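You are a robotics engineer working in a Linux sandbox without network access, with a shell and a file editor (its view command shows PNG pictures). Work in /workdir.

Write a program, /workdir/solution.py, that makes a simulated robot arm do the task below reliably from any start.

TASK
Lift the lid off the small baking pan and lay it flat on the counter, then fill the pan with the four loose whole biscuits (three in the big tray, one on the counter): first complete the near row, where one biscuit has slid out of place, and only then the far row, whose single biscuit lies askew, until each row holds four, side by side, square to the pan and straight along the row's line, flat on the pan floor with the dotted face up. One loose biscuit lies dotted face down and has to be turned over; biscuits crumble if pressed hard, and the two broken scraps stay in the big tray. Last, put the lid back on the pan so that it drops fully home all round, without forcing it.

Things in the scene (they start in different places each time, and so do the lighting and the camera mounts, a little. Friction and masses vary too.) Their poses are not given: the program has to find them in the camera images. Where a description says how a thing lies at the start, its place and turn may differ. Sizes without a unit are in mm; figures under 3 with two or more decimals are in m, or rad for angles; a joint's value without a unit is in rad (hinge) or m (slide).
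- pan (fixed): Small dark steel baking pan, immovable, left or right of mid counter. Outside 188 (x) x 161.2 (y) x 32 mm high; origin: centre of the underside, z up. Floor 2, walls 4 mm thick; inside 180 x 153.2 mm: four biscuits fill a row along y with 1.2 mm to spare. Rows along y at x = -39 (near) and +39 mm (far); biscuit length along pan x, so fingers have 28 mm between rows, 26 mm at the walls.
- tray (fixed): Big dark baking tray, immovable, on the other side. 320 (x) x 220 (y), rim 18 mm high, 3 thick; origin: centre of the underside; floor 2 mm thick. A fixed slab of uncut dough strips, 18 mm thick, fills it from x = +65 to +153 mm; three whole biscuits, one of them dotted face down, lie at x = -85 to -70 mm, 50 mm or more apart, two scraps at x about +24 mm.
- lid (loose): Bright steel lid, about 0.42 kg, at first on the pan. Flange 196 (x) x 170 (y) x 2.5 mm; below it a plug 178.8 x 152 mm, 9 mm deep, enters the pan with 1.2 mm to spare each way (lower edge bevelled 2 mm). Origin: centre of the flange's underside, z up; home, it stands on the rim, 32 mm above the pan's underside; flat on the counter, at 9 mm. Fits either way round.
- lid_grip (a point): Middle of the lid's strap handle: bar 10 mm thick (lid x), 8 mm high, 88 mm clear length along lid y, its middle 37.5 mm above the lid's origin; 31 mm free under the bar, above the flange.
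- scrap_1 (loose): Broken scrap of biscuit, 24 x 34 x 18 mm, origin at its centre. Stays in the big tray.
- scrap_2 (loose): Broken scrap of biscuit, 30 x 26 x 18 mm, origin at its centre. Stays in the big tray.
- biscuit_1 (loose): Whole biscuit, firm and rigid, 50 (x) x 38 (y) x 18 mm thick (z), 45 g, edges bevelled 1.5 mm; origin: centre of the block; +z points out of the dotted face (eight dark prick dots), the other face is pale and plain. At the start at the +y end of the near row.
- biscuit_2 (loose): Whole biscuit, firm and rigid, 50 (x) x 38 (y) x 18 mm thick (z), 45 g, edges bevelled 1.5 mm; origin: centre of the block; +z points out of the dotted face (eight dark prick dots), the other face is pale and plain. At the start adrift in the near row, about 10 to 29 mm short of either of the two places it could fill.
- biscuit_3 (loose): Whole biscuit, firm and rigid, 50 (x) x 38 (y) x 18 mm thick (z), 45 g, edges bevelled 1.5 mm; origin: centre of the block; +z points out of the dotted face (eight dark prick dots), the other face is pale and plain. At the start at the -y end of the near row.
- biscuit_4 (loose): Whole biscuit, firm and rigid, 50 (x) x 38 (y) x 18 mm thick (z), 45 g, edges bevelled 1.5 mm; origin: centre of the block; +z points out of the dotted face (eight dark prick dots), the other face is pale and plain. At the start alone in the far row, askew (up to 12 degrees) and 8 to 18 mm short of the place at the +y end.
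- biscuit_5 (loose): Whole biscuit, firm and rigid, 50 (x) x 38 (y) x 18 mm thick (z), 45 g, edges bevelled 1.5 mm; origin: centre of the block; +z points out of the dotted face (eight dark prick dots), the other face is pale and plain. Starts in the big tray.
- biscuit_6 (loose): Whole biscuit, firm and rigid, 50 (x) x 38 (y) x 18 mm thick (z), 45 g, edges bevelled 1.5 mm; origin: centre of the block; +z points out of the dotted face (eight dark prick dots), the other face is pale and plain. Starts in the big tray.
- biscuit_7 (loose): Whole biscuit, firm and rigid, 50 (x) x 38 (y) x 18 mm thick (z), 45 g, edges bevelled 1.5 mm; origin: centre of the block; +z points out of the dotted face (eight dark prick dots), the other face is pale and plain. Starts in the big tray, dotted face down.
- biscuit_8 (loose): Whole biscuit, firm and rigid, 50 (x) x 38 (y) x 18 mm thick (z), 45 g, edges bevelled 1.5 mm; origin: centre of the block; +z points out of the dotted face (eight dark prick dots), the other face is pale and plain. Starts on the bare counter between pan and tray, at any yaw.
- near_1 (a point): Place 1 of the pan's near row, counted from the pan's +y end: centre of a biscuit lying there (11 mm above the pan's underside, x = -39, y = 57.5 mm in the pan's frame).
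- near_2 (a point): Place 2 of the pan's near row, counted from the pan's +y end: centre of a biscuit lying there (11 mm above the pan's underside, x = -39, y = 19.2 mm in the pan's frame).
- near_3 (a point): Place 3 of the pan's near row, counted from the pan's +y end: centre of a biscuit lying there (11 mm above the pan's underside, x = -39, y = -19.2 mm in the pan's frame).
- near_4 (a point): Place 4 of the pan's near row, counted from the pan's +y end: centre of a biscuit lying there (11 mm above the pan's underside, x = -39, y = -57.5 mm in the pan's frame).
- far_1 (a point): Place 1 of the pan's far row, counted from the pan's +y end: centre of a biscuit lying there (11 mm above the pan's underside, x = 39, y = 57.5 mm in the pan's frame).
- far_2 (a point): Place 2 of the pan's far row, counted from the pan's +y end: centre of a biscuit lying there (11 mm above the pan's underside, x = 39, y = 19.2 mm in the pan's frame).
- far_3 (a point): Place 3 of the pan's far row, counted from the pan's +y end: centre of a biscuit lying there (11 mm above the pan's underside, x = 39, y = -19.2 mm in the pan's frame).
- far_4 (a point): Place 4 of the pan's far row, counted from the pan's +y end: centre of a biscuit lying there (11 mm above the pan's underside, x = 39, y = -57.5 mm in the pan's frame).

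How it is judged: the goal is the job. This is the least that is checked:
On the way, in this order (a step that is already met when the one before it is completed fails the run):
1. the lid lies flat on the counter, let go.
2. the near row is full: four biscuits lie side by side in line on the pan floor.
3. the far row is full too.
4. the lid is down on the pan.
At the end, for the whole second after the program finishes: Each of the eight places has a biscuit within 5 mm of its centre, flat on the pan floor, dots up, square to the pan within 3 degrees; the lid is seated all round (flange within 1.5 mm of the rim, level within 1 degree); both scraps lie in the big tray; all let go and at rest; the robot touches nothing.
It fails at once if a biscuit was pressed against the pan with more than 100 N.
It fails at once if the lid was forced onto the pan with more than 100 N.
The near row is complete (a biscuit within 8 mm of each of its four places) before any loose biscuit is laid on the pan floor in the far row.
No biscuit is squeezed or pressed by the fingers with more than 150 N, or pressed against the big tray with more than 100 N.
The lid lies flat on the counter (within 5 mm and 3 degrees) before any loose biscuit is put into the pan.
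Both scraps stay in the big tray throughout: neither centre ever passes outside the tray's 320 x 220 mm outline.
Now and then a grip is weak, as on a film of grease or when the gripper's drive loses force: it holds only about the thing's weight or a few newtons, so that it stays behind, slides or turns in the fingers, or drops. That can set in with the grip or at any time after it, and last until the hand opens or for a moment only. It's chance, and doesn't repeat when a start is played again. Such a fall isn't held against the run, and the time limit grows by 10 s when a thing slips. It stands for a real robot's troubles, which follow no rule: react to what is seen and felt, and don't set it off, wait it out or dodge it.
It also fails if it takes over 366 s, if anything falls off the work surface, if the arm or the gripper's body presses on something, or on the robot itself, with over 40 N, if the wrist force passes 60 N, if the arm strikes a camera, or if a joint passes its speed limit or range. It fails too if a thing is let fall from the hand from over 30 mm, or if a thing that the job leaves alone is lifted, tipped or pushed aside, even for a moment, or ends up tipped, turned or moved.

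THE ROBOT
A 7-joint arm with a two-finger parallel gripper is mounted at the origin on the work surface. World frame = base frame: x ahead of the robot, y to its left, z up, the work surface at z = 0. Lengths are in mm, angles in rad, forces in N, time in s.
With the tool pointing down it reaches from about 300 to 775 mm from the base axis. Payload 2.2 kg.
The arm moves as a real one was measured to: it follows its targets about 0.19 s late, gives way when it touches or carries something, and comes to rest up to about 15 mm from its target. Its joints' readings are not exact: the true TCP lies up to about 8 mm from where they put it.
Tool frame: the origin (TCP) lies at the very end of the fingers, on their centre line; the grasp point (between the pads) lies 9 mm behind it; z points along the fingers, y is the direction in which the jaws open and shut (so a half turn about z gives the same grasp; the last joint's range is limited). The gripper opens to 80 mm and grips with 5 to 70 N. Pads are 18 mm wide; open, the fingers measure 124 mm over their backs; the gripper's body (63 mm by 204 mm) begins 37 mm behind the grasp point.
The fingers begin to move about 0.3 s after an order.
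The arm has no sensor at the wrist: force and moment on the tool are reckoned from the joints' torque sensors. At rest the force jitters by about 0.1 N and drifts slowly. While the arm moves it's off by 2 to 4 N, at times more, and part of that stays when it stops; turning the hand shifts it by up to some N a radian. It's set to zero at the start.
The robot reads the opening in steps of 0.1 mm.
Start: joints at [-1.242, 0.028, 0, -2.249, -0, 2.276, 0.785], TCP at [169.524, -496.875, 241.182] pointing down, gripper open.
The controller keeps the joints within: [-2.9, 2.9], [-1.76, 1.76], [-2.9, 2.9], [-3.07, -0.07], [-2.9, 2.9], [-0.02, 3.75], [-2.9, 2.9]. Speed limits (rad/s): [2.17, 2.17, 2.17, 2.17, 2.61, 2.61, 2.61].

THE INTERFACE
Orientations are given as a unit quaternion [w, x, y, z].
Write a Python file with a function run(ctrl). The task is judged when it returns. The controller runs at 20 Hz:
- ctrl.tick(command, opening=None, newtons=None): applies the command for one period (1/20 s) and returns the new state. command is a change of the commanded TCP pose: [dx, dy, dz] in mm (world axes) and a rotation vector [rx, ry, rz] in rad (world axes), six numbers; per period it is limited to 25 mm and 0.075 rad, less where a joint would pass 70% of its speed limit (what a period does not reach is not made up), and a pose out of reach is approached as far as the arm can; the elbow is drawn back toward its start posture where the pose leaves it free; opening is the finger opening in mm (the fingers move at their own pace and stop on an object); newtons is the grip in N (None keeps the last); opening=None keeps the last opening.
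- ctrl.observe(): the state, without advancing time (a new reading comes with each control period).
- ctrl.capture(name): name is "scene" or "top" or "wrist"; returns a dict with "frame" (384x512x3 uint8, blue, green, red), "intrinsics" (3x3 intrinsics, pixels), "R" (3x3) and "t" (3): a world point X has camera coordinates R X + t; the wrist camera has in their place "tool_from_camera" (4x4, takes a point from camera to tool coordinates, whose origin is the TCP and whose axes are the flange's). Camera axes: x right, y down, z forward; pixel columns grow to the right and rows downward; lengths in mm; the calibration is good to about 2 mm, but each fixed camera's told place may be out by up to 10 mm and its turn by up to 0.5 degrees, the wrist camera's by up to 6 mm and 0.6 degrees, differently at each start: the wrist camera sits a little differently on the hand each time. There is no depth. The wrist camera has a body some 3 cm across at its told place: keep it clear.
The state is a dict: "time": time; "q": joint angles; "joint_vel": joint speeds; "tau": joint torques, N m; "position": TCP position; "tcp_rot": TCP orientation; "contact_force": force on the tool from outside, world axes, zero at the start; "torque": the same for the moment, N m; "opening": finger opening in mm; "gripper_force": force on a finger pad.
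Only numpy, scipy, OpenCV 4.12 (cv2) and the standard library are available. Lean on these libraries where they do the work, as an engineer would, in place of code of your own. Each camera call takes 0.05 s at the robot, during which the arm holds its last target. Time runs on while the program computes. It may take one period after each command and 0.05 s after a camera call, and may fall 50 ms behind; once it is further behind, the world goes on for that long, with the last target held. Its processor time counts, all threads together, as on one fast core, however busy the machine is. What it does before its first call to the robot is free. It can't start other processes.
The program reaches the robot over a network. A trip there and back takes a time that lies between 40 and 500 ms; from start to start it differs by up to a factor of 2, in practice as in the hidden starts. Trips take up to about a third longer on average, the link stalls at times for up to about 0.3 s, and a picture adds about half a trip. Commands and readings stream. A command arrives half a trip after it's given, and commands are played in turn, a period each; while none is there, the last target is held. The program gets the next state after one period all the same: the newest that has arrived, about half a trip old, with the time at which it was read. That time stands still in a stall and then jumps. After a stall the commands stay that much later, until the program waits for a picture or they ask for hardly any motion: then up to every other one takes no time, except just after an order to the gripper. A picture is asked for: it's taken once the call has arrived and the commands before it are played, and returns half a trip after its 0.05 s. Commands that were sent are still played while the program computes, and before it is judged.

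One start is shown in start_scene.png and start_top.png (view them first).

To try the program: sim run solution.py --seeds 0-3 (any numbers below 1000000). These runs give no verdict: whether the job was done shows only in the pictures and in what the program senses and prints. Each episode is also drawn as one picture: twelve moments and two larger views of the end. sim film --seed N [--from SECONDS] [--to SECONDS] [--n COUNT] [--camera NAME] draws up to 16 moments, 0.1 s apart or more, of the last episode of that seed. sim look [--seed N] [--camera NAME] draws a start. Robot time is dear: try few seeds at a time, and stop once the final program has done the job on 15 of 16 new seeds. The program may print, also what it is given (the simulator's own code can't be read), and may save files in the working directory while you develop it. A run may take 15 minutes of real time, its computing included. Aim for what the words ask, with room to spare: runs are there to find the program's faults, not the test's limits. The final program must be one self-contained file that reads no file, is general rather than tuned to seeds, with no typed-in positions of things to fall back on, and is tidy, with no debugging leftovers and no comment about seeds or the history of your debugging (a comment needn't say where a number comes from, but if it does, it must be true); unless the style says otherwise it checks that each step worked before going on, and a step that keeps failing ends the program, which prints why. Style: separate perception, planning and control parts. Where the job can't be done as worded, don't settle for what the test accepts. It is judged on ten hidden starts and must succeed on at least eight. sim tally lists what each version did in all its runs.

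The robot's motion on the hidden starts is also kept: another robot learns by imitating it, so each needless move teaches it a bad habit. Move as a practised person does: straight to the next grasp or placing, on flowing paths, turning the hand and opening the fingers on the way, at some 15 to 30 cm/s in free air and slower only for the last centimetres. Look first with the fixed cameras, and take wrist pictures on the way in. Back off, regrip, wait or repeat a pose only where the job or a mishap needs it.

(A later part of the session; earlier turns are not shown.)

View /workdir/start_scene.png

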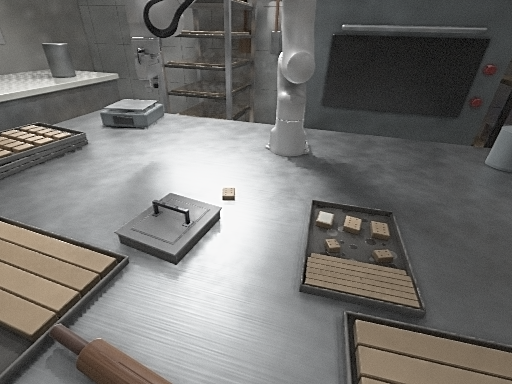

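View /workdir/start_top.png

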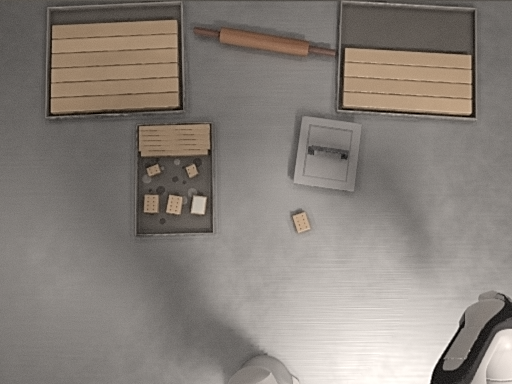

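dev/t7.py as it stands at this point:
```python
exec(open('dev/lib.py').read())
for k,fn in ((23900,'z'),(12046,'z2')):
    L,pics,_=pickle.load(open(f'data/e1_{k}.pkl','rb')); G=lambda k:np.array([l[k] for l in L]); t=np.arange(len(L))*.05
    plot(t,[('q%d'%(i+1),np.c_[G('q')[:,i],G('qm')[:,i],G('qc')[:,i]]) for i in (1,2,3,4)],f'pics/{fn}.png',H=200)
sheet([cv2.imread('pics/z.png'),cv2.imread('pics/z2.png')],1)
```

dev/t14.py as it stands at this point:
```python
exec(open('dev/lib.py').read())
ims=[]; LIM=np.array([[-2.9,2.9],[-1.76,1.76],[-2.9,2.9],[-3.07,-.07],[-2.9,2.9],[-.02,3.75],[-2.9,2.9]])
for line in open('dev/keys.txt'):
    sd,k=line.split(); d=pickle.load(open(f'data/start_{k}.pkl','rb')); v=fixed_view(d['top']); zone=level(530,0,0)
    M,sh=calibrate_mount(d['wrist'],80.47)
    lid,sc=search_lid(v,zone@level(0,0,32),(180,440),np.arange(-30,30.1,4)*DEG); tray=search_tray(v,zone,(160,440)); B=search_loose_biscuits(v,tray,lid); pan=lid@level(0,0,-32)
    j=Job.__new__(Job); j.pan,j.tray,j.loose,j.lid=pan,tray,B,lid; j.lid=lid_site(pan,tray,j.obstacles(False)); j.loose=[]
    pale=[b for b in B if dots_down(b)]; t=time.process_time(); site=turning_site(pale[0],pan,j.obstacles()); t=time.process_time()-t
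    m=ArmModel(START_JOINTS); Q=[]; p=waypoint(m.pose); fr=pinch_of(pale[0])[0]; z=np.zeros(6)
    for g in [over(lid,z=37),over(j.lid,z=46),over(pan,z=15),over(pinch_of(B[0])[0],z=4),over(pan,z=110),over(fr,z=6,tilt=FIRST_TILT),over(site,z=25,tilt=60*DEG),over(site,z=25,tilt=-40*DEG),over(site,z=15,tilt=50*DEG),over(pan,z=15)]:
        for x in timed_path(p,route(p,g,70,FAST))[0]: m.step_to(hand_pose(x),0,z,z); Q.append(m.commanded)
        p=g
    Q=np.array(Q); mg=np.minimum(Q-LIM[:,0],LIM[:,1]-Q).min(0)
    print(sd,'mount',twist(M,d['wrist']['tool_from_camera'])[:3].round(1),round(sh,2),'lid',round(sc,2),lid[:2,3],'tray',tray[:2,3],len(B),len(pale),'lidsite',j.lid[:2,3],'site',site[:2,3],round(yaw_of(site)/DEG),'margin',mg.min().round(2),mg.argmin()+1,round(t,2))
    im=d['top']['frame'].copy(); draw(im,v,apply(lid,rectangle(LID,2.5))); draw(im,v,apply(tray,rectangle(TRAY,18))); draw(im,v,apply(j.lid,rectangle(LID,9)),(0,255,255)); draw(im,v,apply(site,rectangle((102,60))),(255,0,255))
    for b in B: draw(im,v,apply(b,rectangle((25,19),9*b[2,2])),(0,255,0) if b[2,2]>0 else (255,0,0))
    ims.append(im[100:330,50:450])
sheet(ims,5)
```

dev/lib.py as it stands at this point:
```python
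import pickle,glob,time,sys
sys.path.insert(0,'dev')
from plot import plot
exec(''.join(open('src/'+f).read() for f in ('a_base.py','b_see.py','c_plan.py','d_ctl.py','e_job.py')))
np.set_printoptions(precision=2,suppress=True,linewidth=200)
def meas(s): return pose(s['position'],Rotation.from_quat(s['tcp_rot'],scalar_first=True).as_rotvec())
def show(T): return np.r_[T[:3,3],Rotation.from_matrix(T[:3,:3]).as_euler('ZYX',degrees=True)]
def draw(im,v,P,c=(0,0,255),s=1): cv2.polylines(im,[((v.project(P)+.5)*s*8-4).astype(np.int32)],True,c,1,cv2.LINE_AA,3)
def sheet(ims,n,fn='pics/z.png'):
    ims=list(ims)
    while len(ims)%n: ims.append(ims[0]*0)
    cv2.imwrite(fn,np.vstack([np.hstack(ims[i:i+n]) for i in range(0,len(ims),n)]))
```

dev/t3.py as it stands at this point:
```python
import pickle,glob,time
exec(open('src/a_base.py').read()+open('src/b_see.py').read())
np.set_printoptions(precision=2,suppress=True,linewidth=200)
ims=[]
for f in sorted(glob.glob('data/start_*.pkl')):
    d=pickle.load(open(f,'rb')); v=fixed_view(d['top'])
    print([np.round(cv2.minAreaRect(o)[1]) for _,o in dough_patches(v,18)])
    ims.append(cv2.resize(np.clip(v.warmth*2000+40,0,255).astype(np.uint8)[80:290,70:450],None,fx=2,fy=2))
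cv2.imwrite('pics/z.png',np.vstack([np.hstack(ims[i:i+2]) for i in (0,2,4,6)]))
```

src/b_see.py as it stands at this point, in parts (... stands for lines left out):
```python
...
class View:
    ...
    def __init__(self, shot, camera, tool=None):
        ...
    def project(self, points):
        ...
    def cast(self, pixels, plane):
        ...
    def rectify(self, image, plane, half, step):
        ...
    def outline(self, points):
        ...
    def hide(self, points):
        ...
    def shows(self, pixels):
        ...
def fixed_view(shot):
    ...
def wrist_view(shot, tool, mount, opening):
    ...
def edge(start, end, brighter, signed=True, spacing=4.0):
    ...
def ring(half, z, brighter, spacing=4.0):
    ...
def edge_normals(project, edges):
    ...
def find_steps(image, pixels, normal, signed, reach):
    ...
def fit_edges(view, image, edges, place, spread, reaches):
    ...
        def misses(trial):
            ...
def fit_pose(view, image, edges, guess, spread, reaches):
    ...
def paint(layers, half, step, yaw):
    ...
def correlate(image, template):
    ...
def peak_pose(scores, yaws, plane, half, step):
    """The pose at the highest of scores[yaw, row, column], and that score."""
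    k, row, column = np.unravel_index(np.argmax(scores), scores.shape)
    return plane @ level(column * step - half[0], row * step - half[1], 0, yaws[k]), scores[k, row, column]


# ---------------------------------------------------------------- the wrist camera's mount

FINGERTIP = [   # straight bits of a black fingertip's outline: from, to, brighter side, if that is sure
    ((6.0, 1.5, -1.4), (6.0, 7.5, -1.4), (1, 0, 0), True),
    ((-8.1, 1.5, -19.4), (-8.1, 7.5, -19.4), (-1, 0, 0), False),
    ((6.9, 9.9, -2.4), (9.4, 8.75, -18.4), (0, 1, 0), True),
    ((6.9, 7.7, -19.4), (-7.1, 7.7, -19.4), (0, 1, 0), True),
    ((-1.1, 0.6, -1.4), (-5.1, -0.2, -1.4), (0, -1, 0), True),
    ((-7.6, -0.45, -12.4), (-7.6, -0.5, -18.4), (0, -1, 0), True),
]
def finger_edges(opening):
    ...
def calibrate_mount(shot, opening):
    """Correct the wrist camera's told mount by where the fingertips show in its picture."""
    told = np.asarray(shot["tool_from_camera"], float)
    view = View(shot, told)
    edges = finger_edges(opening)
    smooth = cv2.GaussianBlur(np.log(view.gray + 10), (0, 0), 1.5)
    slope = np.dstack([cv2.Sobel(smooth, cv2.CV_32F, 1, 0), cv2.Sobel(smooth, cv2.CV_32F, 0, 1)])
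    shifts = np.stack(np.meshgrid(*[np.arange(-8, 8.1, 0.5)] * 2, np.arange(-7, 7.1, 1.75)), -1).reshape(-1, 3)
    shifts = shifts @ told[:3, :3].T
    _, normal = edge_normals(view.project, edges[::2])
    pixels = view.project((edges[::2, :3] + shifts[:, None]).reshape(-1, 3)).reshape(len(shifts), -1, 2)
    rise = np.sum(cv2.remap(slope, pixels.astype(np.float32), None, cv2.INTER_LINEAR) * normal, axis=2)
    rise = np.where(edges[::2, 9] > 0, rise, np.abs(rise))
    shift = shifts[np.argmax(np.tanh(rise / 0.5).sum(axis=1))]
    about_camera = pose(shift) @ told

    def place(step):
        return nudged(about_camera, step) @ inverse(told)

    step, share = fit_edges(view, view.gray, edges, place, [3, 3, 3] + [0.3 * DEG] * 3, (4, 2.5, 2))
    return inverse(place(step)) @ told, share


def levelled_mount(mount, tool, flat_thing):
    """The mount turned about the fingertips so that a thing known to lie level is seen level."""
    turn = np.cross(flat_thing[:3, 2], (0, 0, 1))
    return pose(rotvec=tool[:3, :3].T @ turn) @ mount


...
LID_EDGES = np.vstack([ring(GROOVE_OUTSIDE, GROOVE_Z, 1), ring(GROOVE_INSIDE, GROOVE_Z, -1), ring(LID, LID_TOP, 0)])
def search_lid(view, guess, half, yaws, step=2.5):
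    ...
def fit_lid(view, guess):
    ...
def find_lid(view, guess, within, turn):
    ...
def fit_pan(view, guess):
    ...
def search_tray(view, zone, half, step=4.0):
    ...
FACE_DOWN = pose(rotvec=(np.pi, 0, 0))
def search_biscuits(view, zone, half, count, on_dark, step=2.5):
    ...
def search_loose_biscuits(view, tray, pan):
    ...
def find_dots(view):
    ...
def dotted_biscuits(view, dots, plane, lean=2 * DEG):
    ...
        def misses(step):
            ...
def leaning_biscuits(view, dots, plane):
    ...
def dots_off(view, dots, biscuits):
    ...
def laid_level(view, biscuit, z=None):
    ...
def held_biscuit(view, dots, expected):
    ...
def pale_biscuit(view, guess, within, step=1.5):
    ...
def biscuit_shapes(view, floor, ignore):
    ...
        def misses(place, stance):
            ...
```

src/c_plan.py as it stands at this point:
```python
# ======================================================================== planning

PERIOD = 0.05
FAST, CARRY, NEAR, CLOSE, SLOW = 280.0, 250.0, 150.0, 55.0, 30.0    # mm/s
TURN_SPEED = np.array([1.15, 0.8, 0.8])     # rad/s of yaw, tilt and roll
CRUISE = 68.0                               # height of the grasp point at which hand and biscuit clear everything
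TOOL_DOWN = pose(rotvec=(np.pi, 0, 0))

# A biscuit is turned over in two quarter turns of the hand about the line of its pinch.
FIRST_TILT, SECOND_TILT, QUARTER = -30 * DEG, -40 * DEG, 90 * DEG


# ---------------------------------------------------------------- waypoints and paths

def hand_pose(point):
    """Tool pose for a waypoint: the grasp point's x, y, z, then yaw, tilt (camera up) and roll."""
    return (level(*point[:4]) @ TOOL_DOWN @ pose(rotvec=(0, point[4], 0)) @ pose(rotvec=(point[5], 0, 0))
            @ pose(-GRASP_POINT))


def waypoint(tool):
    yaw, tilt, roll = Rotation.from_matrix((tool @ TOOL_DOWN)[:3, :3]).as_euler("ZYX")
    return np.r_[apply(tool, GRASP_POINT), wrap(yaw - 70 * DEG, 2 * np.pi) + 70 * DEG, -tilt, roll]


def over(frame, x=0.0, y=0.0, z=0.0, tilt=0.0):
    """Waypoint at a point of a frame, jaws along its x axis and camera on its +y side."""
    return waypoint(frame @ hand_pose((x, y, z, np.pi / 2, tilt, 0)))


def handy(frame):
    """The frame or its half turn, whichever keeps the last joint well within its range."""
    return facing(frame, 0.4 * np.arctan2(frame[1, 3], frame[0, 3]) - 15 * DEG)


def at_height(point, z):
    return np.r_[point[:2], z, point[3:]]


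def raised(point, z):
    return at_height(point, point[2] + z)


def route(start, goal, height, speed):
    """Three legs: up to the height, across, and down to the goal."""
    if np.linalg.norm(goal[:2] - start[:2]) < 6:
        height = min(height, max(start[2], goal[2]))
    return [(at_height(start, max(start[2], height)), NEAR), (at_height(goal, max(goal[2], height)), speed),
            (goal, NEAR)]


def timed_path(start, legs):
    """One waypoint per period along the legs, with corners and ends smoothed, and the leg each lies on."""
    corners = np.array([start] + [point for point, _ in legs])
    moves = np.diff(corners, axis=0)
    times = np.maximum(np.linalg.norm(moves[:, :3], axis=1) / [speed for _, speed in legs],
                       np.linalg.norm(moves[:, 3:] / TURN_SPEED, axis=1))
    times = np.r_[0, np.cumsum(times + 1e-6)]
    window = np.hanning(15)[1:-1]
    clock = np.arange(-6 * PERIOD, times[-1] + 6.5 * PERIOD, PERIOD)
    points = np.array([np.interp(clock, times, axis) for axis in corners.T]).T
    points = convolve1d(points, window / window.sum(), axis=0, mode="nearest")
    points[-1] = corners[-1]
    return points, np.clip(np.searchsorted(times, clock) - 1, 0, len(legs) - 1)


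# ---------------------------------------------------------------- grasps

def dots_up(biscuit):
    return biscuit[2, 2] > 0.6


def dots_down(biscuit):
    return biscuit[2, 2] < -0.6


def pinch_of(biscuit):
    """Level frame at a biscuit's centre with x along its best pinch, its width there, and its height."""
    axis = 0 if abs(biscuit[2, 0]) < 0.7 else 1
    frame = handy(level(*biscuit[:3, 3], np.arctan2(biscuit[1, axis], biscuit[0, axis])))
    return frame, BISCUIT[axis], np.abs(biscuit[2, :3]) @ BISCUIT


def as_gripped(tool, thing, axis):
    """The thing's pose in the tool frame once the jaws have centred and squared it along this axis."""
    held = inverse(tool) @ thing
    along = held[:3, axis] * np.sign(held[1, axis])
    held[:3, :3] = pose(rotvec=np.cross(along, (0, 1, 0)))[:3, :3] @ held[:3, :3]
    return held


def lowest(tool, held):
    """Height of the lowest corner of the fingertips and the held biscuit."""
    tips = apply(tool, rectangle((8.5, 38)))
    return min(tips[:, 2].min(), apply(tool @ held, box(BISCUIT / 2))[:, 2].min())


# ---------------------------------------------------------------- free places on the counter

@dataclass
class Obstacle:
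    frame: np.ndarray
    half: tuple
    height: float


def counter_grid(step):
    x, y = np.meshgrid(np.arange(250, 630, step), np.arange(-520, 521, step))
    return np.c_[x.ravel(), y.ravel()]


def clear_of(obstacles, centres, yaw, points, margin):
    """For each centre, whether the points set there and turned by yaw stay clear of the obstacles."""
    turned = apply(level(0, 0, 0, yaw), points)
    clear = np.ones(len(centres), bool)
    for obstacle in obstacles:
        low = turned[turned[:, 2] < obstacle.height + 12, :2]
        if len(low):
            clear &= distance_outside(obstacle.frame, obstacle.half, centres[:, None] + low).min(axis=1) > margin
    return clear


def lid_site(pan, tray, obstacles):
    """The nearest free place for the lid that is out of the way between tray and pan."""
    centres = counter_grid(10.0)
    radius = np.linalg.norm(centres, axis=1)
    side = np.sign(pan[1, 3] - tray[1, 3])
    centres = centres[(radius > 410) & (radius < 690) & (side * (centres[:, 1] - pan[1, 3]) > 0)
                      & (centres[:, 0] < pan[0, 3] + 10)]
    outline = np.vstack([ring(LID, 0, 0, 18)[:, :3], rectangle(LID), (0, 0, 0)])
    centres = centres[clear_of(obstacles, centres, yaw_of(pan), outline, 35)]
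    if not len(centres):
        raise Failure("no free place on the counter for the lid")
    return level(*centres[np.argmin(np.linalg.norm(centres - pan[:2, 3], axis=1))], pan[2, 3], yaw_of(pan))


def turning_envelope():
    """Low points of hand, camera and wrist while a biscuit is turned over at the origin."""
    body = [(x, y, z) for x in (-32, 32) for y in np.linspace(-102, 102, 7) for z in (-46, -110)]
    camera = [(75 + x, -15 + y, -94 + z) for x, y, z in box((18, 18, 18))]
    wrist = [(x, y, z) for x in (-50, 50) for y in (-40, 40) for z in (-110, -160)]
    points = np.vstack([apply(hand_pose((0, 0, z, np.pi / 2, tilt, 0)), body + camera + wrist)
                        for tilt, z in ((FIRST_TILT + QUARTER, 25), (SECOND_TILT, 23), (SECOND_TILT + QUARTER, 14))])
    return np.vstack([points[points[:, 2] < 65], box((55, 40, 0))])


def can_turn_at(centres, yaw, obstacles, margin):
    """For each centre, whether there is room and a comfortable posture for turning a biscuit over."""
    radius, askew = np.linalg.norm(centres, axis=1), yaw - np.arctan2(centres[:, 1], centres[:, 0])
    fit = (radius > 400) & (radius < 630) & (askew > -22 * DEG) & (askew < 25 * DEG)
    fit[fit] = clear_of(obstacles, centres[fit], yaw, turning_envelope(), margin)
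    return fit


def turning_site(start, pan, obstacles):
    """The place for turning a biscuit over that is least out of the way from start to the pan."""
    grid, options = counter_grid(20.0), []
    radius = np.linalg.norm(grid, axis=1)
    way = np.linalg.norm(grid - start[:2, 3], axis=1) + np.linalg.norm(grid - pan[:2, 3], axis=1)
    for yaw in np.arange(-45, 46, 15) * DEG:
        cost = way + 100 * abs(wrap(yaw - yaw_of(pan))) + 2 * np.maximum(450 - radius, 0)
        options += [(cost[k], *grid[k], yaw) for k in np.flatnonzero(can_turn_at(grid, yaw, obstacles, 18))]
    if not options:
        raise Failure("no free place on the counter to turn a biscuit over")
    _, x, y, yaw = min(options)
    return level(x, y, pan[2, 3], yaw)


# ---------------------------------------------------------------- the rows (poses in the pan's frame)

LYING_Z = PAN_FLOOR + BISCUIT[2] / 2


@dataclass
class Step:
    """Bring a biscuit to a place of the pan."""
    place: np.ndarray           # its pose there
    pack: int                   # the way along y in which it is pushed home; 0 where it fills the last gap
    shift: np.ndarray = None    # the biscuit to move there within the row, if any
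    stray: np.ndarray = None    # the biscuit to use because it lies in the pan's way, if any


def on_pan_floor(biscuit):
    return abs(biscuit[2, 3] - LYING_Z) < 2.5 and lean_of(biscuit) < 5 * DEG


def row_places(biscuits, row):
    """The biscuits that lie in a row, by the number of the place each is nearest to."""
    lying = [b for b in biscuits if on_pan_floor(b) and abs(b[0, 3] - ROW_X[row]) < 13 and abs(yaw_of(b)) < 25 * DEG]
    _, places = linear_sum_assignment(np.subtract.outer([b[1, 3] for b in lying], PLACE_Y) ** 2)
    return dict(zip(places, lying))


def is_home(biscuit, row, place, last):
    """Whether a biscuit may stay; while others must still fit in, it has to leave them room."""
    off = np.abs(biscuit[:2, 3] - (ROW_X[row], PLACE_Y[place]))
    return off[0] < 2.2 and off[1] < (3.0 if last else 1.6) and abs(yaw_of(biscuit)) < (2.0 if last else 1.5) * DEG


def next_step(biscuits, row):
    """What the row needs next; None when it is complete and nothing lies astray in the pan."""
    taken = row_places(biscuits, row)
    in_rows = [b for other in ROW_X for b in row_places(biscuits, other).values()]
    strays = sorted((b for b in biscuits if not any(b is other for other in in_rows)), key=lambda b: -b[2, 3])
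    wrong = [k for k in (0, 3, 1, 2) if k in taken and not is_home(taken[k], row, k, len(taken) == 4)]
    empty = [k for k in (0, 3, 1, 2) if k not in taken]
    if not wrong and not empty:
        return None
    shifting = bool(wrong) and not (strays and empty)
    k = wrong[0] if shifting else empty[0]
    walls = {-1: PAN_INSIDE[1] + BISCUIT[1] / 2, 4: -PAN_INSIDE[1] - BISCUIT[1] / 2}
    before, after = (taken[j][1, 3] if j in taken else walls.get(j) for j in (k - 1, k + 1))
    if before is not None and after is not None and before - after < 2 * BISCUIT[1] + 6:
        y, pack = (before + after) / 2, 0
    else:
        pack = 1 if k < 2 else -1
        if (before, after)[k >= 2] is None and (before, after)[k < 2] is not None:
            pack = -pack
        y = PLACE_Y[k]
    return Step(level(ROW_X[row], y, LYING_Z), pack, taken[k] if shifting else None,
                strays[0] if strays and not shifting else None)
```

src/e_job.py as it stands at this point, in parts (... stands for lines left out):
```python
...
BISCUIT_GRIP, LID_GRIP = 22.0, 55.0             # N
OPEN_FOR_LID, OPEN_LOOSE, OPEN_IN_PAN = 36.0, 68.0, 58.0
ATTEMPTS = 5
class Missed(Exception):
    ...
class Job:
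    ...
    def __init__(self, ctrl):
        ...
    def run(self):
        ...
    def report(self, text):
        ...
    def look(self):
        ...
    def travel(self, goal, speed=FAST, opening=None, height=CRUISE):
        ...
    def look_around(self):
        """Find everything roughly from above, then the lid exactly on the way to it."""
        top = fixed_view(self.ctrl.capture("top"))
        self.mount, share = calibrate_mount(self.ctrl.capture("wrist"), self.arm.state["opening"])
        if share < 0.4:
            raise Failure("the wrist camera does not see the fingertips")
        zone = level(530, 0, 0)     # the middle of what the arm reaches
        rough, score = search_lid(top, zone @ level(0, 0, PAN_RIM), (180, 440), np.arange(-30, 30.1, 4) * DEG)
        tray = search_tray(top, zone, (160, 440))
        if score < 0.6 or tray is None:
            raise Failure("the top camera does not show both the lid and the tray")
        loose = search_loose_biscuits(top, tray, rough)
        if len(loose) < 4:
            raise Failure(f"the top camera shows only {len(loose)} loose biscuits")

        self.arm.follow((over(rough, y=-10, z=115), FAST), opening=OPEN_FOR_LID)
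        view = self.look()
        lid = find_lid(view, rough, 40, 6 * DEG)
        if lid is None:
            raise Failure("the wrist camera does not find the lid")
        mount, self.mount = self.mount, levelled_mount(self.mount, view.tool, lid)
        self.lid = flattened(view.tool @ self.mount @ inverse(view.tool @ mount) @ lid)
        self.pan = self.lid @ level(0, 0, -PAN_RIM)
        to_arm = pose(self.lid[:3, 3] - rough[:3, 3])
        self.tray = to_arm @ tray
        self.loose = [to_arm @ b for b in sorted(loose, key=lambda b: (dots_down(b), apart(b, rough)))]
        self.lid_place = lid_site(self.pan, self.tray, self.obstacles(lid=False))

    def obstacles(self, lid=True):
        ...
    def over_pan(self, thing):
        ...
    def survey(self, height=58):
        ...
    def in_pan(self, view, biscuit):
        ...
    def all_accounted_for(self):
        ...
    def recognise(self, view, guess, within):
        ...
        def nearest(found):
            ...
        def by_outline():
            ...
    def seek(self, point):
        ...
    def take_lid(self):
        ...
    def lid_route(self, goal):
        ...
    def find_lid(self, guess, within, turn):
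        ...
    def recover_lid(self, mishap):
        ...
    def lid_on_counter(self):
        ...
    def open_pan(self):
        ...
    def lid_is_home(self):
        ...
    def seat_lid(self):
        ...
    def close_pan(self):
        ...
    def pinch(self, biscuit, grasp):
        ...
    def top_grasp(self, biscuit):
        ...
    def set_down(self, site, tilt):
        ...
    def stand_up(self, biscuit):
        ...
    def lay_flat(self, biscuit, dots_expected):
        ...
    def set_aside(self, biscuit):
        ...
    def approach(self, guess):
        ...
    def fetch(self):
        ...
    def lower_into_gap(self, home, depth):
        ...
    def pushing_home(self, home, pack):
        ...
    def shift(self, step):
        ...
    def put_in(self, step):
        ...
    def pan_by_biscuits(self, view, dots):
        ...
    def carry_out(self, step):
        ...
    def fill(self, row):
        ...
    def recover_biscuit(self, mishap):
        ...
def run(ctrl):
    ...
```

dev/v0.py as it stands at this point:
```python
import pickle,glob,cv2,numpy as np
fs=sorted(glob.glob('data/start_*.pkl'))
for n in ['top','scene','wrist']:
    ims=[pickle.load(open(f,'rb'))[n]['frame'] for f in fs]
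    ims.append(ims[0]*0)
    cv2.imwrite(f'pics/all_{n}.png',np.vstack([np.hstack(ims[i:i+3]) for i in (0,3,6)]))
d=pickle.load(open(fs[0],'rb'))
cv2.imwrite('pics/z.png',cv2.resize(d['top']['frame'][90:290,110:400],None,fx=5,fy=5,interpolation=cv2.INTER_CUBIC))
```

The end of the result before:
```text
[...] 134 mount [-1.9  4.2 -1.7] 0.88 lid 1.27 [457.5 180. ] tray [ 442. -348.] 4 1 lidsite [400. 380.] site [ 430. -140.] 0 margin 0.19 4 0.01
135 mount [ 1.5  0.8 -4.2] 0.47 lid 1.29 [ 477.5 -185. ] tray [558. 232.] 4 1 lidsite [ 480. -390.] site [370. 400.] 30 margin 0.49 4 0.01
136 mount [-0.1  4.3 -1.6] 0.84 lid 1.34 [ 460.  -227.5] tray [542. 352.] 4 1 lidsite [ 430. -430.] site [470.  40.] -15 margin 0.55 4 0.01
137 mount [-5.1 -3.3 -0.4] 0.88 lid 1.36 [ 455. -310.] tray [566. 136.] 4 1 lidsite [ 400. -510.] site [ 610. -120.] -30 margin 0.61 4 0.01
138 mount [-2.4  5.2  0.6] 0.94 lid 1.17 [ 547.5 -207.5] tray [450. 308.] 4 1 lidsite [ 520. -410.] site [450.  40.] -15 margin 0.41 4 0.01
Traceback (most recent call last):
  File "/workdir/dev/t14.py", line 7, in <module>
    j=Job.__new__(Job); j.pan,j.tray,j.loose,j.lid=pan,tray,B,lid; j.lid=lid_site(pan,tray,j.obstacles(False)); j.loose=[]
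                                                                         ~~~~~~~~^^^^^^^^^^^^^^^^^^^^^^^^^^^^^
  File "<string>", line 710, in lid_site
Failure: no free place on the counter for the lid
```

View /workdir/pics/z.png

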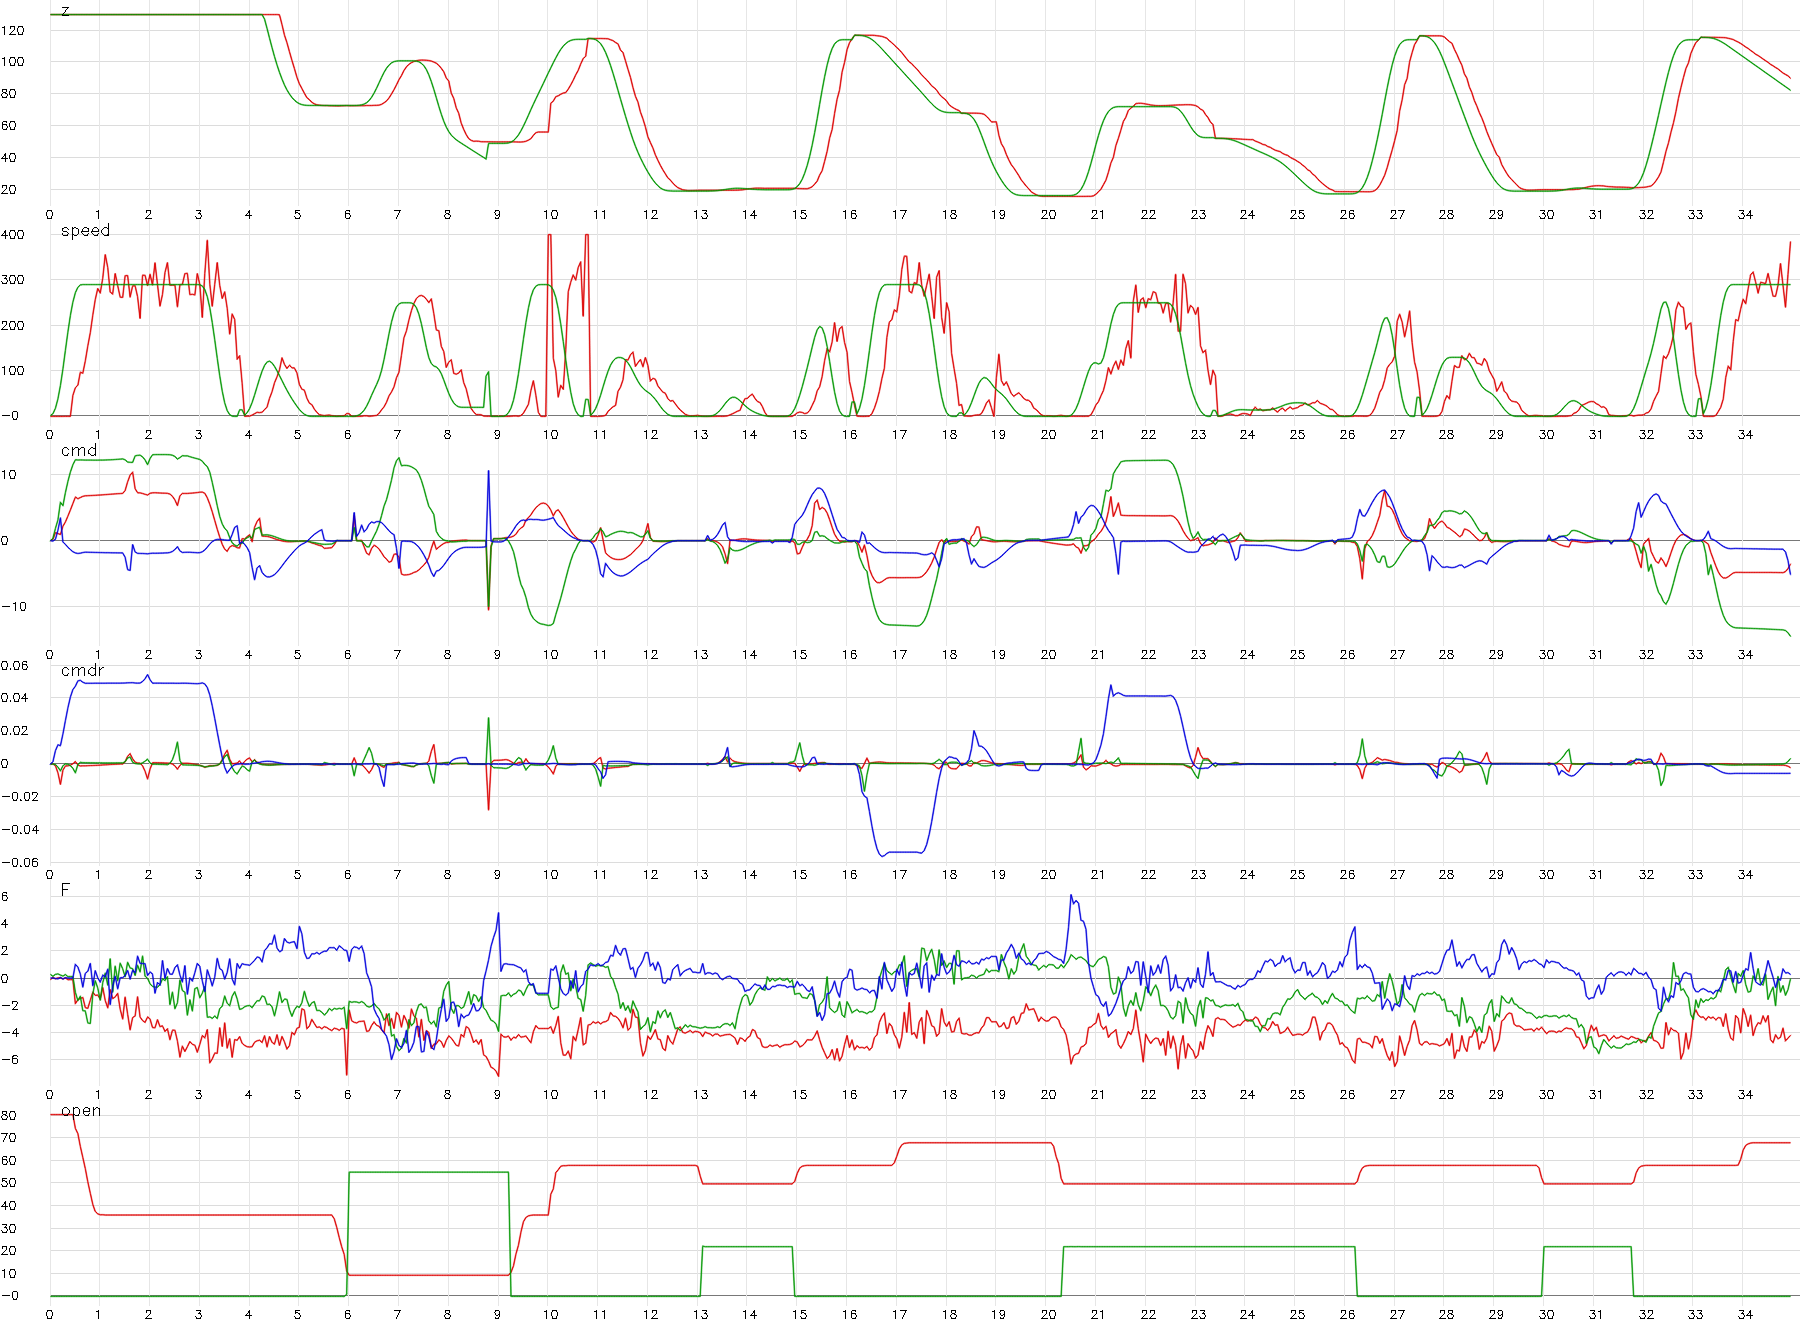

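```bash
cd /workdir; cat > dev/t15.py <<'E'
exec(open('dev/lib.py').read())
d=pickle.load(open('data/start_2611.pkl','rb')); ims=[]
for n in ('scene','top'):
    v=fixed_view(d[n]); im=v.rectify(d[n]['frame'],level(400,0,0),(700,1100),3)
    for y in range(-1000,1001,200): cv2.line(im,(0,(y+1100)//3),(470,(y+1100)//3),(0,200,0)); cv2.putText(im,str(y),(0,(y+1100)//3),0,.4,(0,0,255))
    for x in range(-200,1001,200): cv2.line(im,((x+300)//3,0),((x+300)//3,740),(0,200,0)); cv2.putText(im,str(x),((x+300)//3,12),0,.4,(0,0,255))
    ims.append(im)
K=dict(l.split() for l in open('dev/keys.txt')); fi=[]
for sd in ('135','103'):
    d=pickle.load(open(f'data/start_{K[sd]}.pkl','rb')); M,sh=calibrate_mount(d['wrist'],80.47); w=View(d['wrist'],M)
    im=cv2.resize(d['wrist']['frame'],None,fx=3,fy=3,interpolation=cv2.INTER_CUBIC)
    for u in w.project(finger_edges(80.47)[:,:3]): cv2.circle(im,tuple(((u+.5)*3).astype(int)),1,(0,0,255))
    fi.append(im[720:1087,400:1400])
cv2.imwrite('pics/z.png',np.hstack(ims+[np.vstack(fi)]))
E
python3 dev/t15.py
```

View /workdir/pics/z.png

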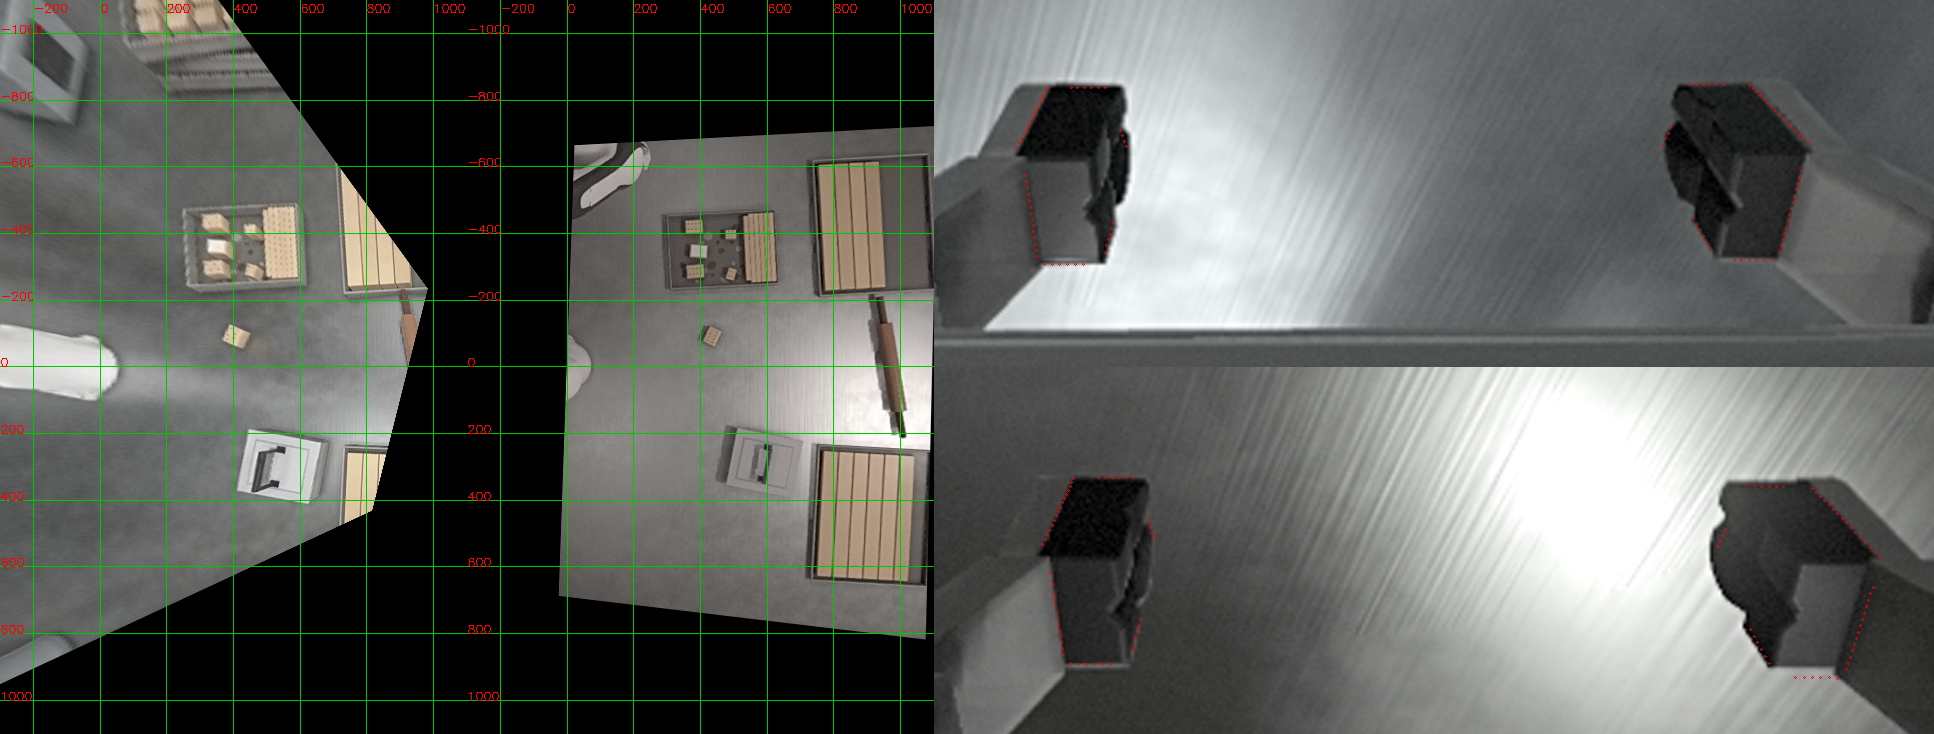

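```bash
cd /workdir; python3 - <<'E'
exec(open('dev/ed.py').read())
f='src/b_see.py'
sub(f,("(-7.1, 7.7, -19.4), (0, 1, 0), True)","(-7.1, 7.7, -19.4), (0, 1, 0), False)"))
rep(f,"    shifts = np.stack(np.meshgrid","def levelled_mount",'''    _, normal = edge_normals(view.project, edges[::2])
    across = np.stack(np.meshgrid(*[np.arange(-8, 8.1, 0.5)] * 2), -1).reshape(-1, 2)
    starts = []
    for depth in np.arange(-7.5, 7.6, 1.5):
        shifts = np.c_[across, np.full(len(across), depth)] @ told[:3, :3].T
        pixels = view.project((edges[::2, :3] + shifts[:, None]).reshape(-1, 3)).reshape(len(shifts), -1, 2)
        rise = np.sum(cv2.remap(slope, pixels.astype(np.float32), None, cv2.INTER_LINEAR) * normal, axis=2)
        score = np.tanh(np.where(edges[::2, 9] > 0, rise, np.abs(rise)) / 0.8).sum(axis=1)
        starts.append((score.max(), shifts[score.argmax()]))
    fits = []
    for _, shift in sorted(starts, key=lambda start: -start[0])[:3]:
        def place(step):    # the fingers as moved against the told camera, turning about that camera
            return nudged(pose(shift) @ told, step) @ inverse(told)

        step, share = fit_edges(view, view.gray, edges, place, [3, 3, 3] + [0.3 * DEG] * 3, (4, 4, 2.5, 2))
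        fits.append((inverse(place(step)) @ told, share))
    return max(fits, key=lambda fit: fit[1])


''')
f='src/c_plan.py'
sub(f,("np.arange(250, 630, step), np.arange(-520, 521, step)","np.arange(130, 600, step), np.arange(-600, 601, step)"),("(radius < 690)","(radius < 670)"),("(radius < 630)","(radius < 600)"),
('''def timed_path''','''def round_the_base(start, goal):
    """Legs from start to goal that bow outward where a straight line would fold the arm tight."""
    line = np.linspace(start, goal, 9)[1:]
    line[:-1, :2] *= np.maximum(420 / np.linalg.norm(line[:-1, :2], axis=1, keepdims=True), 1)
    return [(point, FAST) for point in line]


def timed_path'''))
sub('src/e_job.py',("self.arm.follow((over(rough, y=-10, z=115), FAST), opening=OPEN_FOR_LID)","self.arm.follow(*round_the_base(self.arm.point, over(rough, y=-10, z=115)), opening=OPEN_FOR_LID)"),("if share < 0.4:","if share < 0.3:"))
E
cat > dev/t16.py <<'E'
exec(open('dev/lib.py').read())
S=[];T=[]
for f in sorted(glob.glob('data/start_*.pkl')):
    d=pickle.load(open(f,'rb')); t=time.process_time(); M,sh=calibrate_mount(d['wrist'],80.47); t=time.process_time()-t; S.append(sh); T.append(twist(M,d['wrist']['tool_from_camera'])*[1,1,1,57,57,57])
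print(np.sort(S),t,np.mean(T,0),np.std(T,0),np.abs(T).max(0))
rng=np.random.default_rng(0); bad=0; n=0; W=[]
while n<1500:
    s=rng.choice([-1,1]); pan=level(rng.uniform(415,625),s*rng.uniform(115,360),0,rng.uniform(-18,18)*DEG); tray=level(rng.uniform(435,585),-s*rng.uniform(125,375),0,rng.uniform(-9,9)*DEG)
    if abs(pan[1,3]-tray[1,3])<330: continue
    n+=1; j=Job.__new__(Job); j.pan,j.tray,j.lid,j.loose=pan,tray,pan,[level(rng.uniform(420,570),(pan[1,3]+tray[1,3])/2,9)]
    try:
        j.lid=lid_site(pan,tray,j.obstacles(False)); j.loose=[]; site=turning_site(tray@level(-78,0,0),pan,j.obstacles()); W.append(np.r_[j.lid[:2,3],site[:2,3],apart(j.lid,pan)])
    except Failure as e: bad+=1; print(e,show(pan),show(tray))
print(bad,np.min(W,0),np.max(W,0))
E
export OMP_NUM_THREADS=1; python3 dev/t16.py | tail -20; sed -i 's/timed_path(p,route(p,g,70,FAST))/timed_path(p,route(p,g,70,FAST) if Q else round_the_base(p,raised(g,80)))/' dev/t14.py; python3 dev/t14.py | awk '{print $1,$(NF-2),$(NF-1)}' | tr '\n' ';'
```

View /workdir/pics/z.png

```text
[0.77 0.83 0.84 0.84 0.84 0.86 0.87 0.87 0.87 0.88 0.88 0.88 0.88 0.88 0.88 0.88 0.88 0.88 0.88 0.89 0.89 0.9  0.9  0.9  0.9  0.91 0.91 0.91 0.91 0.91 0.91 0.92 0.92 0.93 0.93 0.93 0.93 0.94 0.94
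 0.94 0.95 0.95 0.97 0.97 0.98 0.98 0.99 0.99] 0.09138731500000041 [ 0.79  0.02  0.47 -0.03 -0.39 -0.  ] [2.6  2.52 2.45 0.38 0.31 0.39] [5.21 5.4  5.06 0.98 1.15 0.94]
0 [ 190.   -560.    170.   -460.    204.08] [580.   560.   590.   460.   245.82]
100 0.55 4;101 0.41 4;102 0.34 4;103 0.41 4;104 0.35 4;105 0.71 4;106 0.21 6;107 0.49 4;108 0.55 4;109 0.4 4;110 0.42 4;111 0.42 4;112 0.53 4;113 0.46 4;114 0.41 4;115 0.41 4;116 0.41 4;117 0.43 4;118 0.42 4;119 0.57 4;120 0.3 4;121 0.37 4;122 0.62 4;123 0.42 4;124 0.41 4;125 0.4 4;126 0.46 4;127 0.48 4;128 0.34 6;129 0.41 4;130 0.41 4;131 0.58 4;132 0.42 4;133 0.51 4;134 0.39 4;135 0.49 4;136 0.55 4;137 0.36 4;138 0.41 4;139 0.56 4;
```

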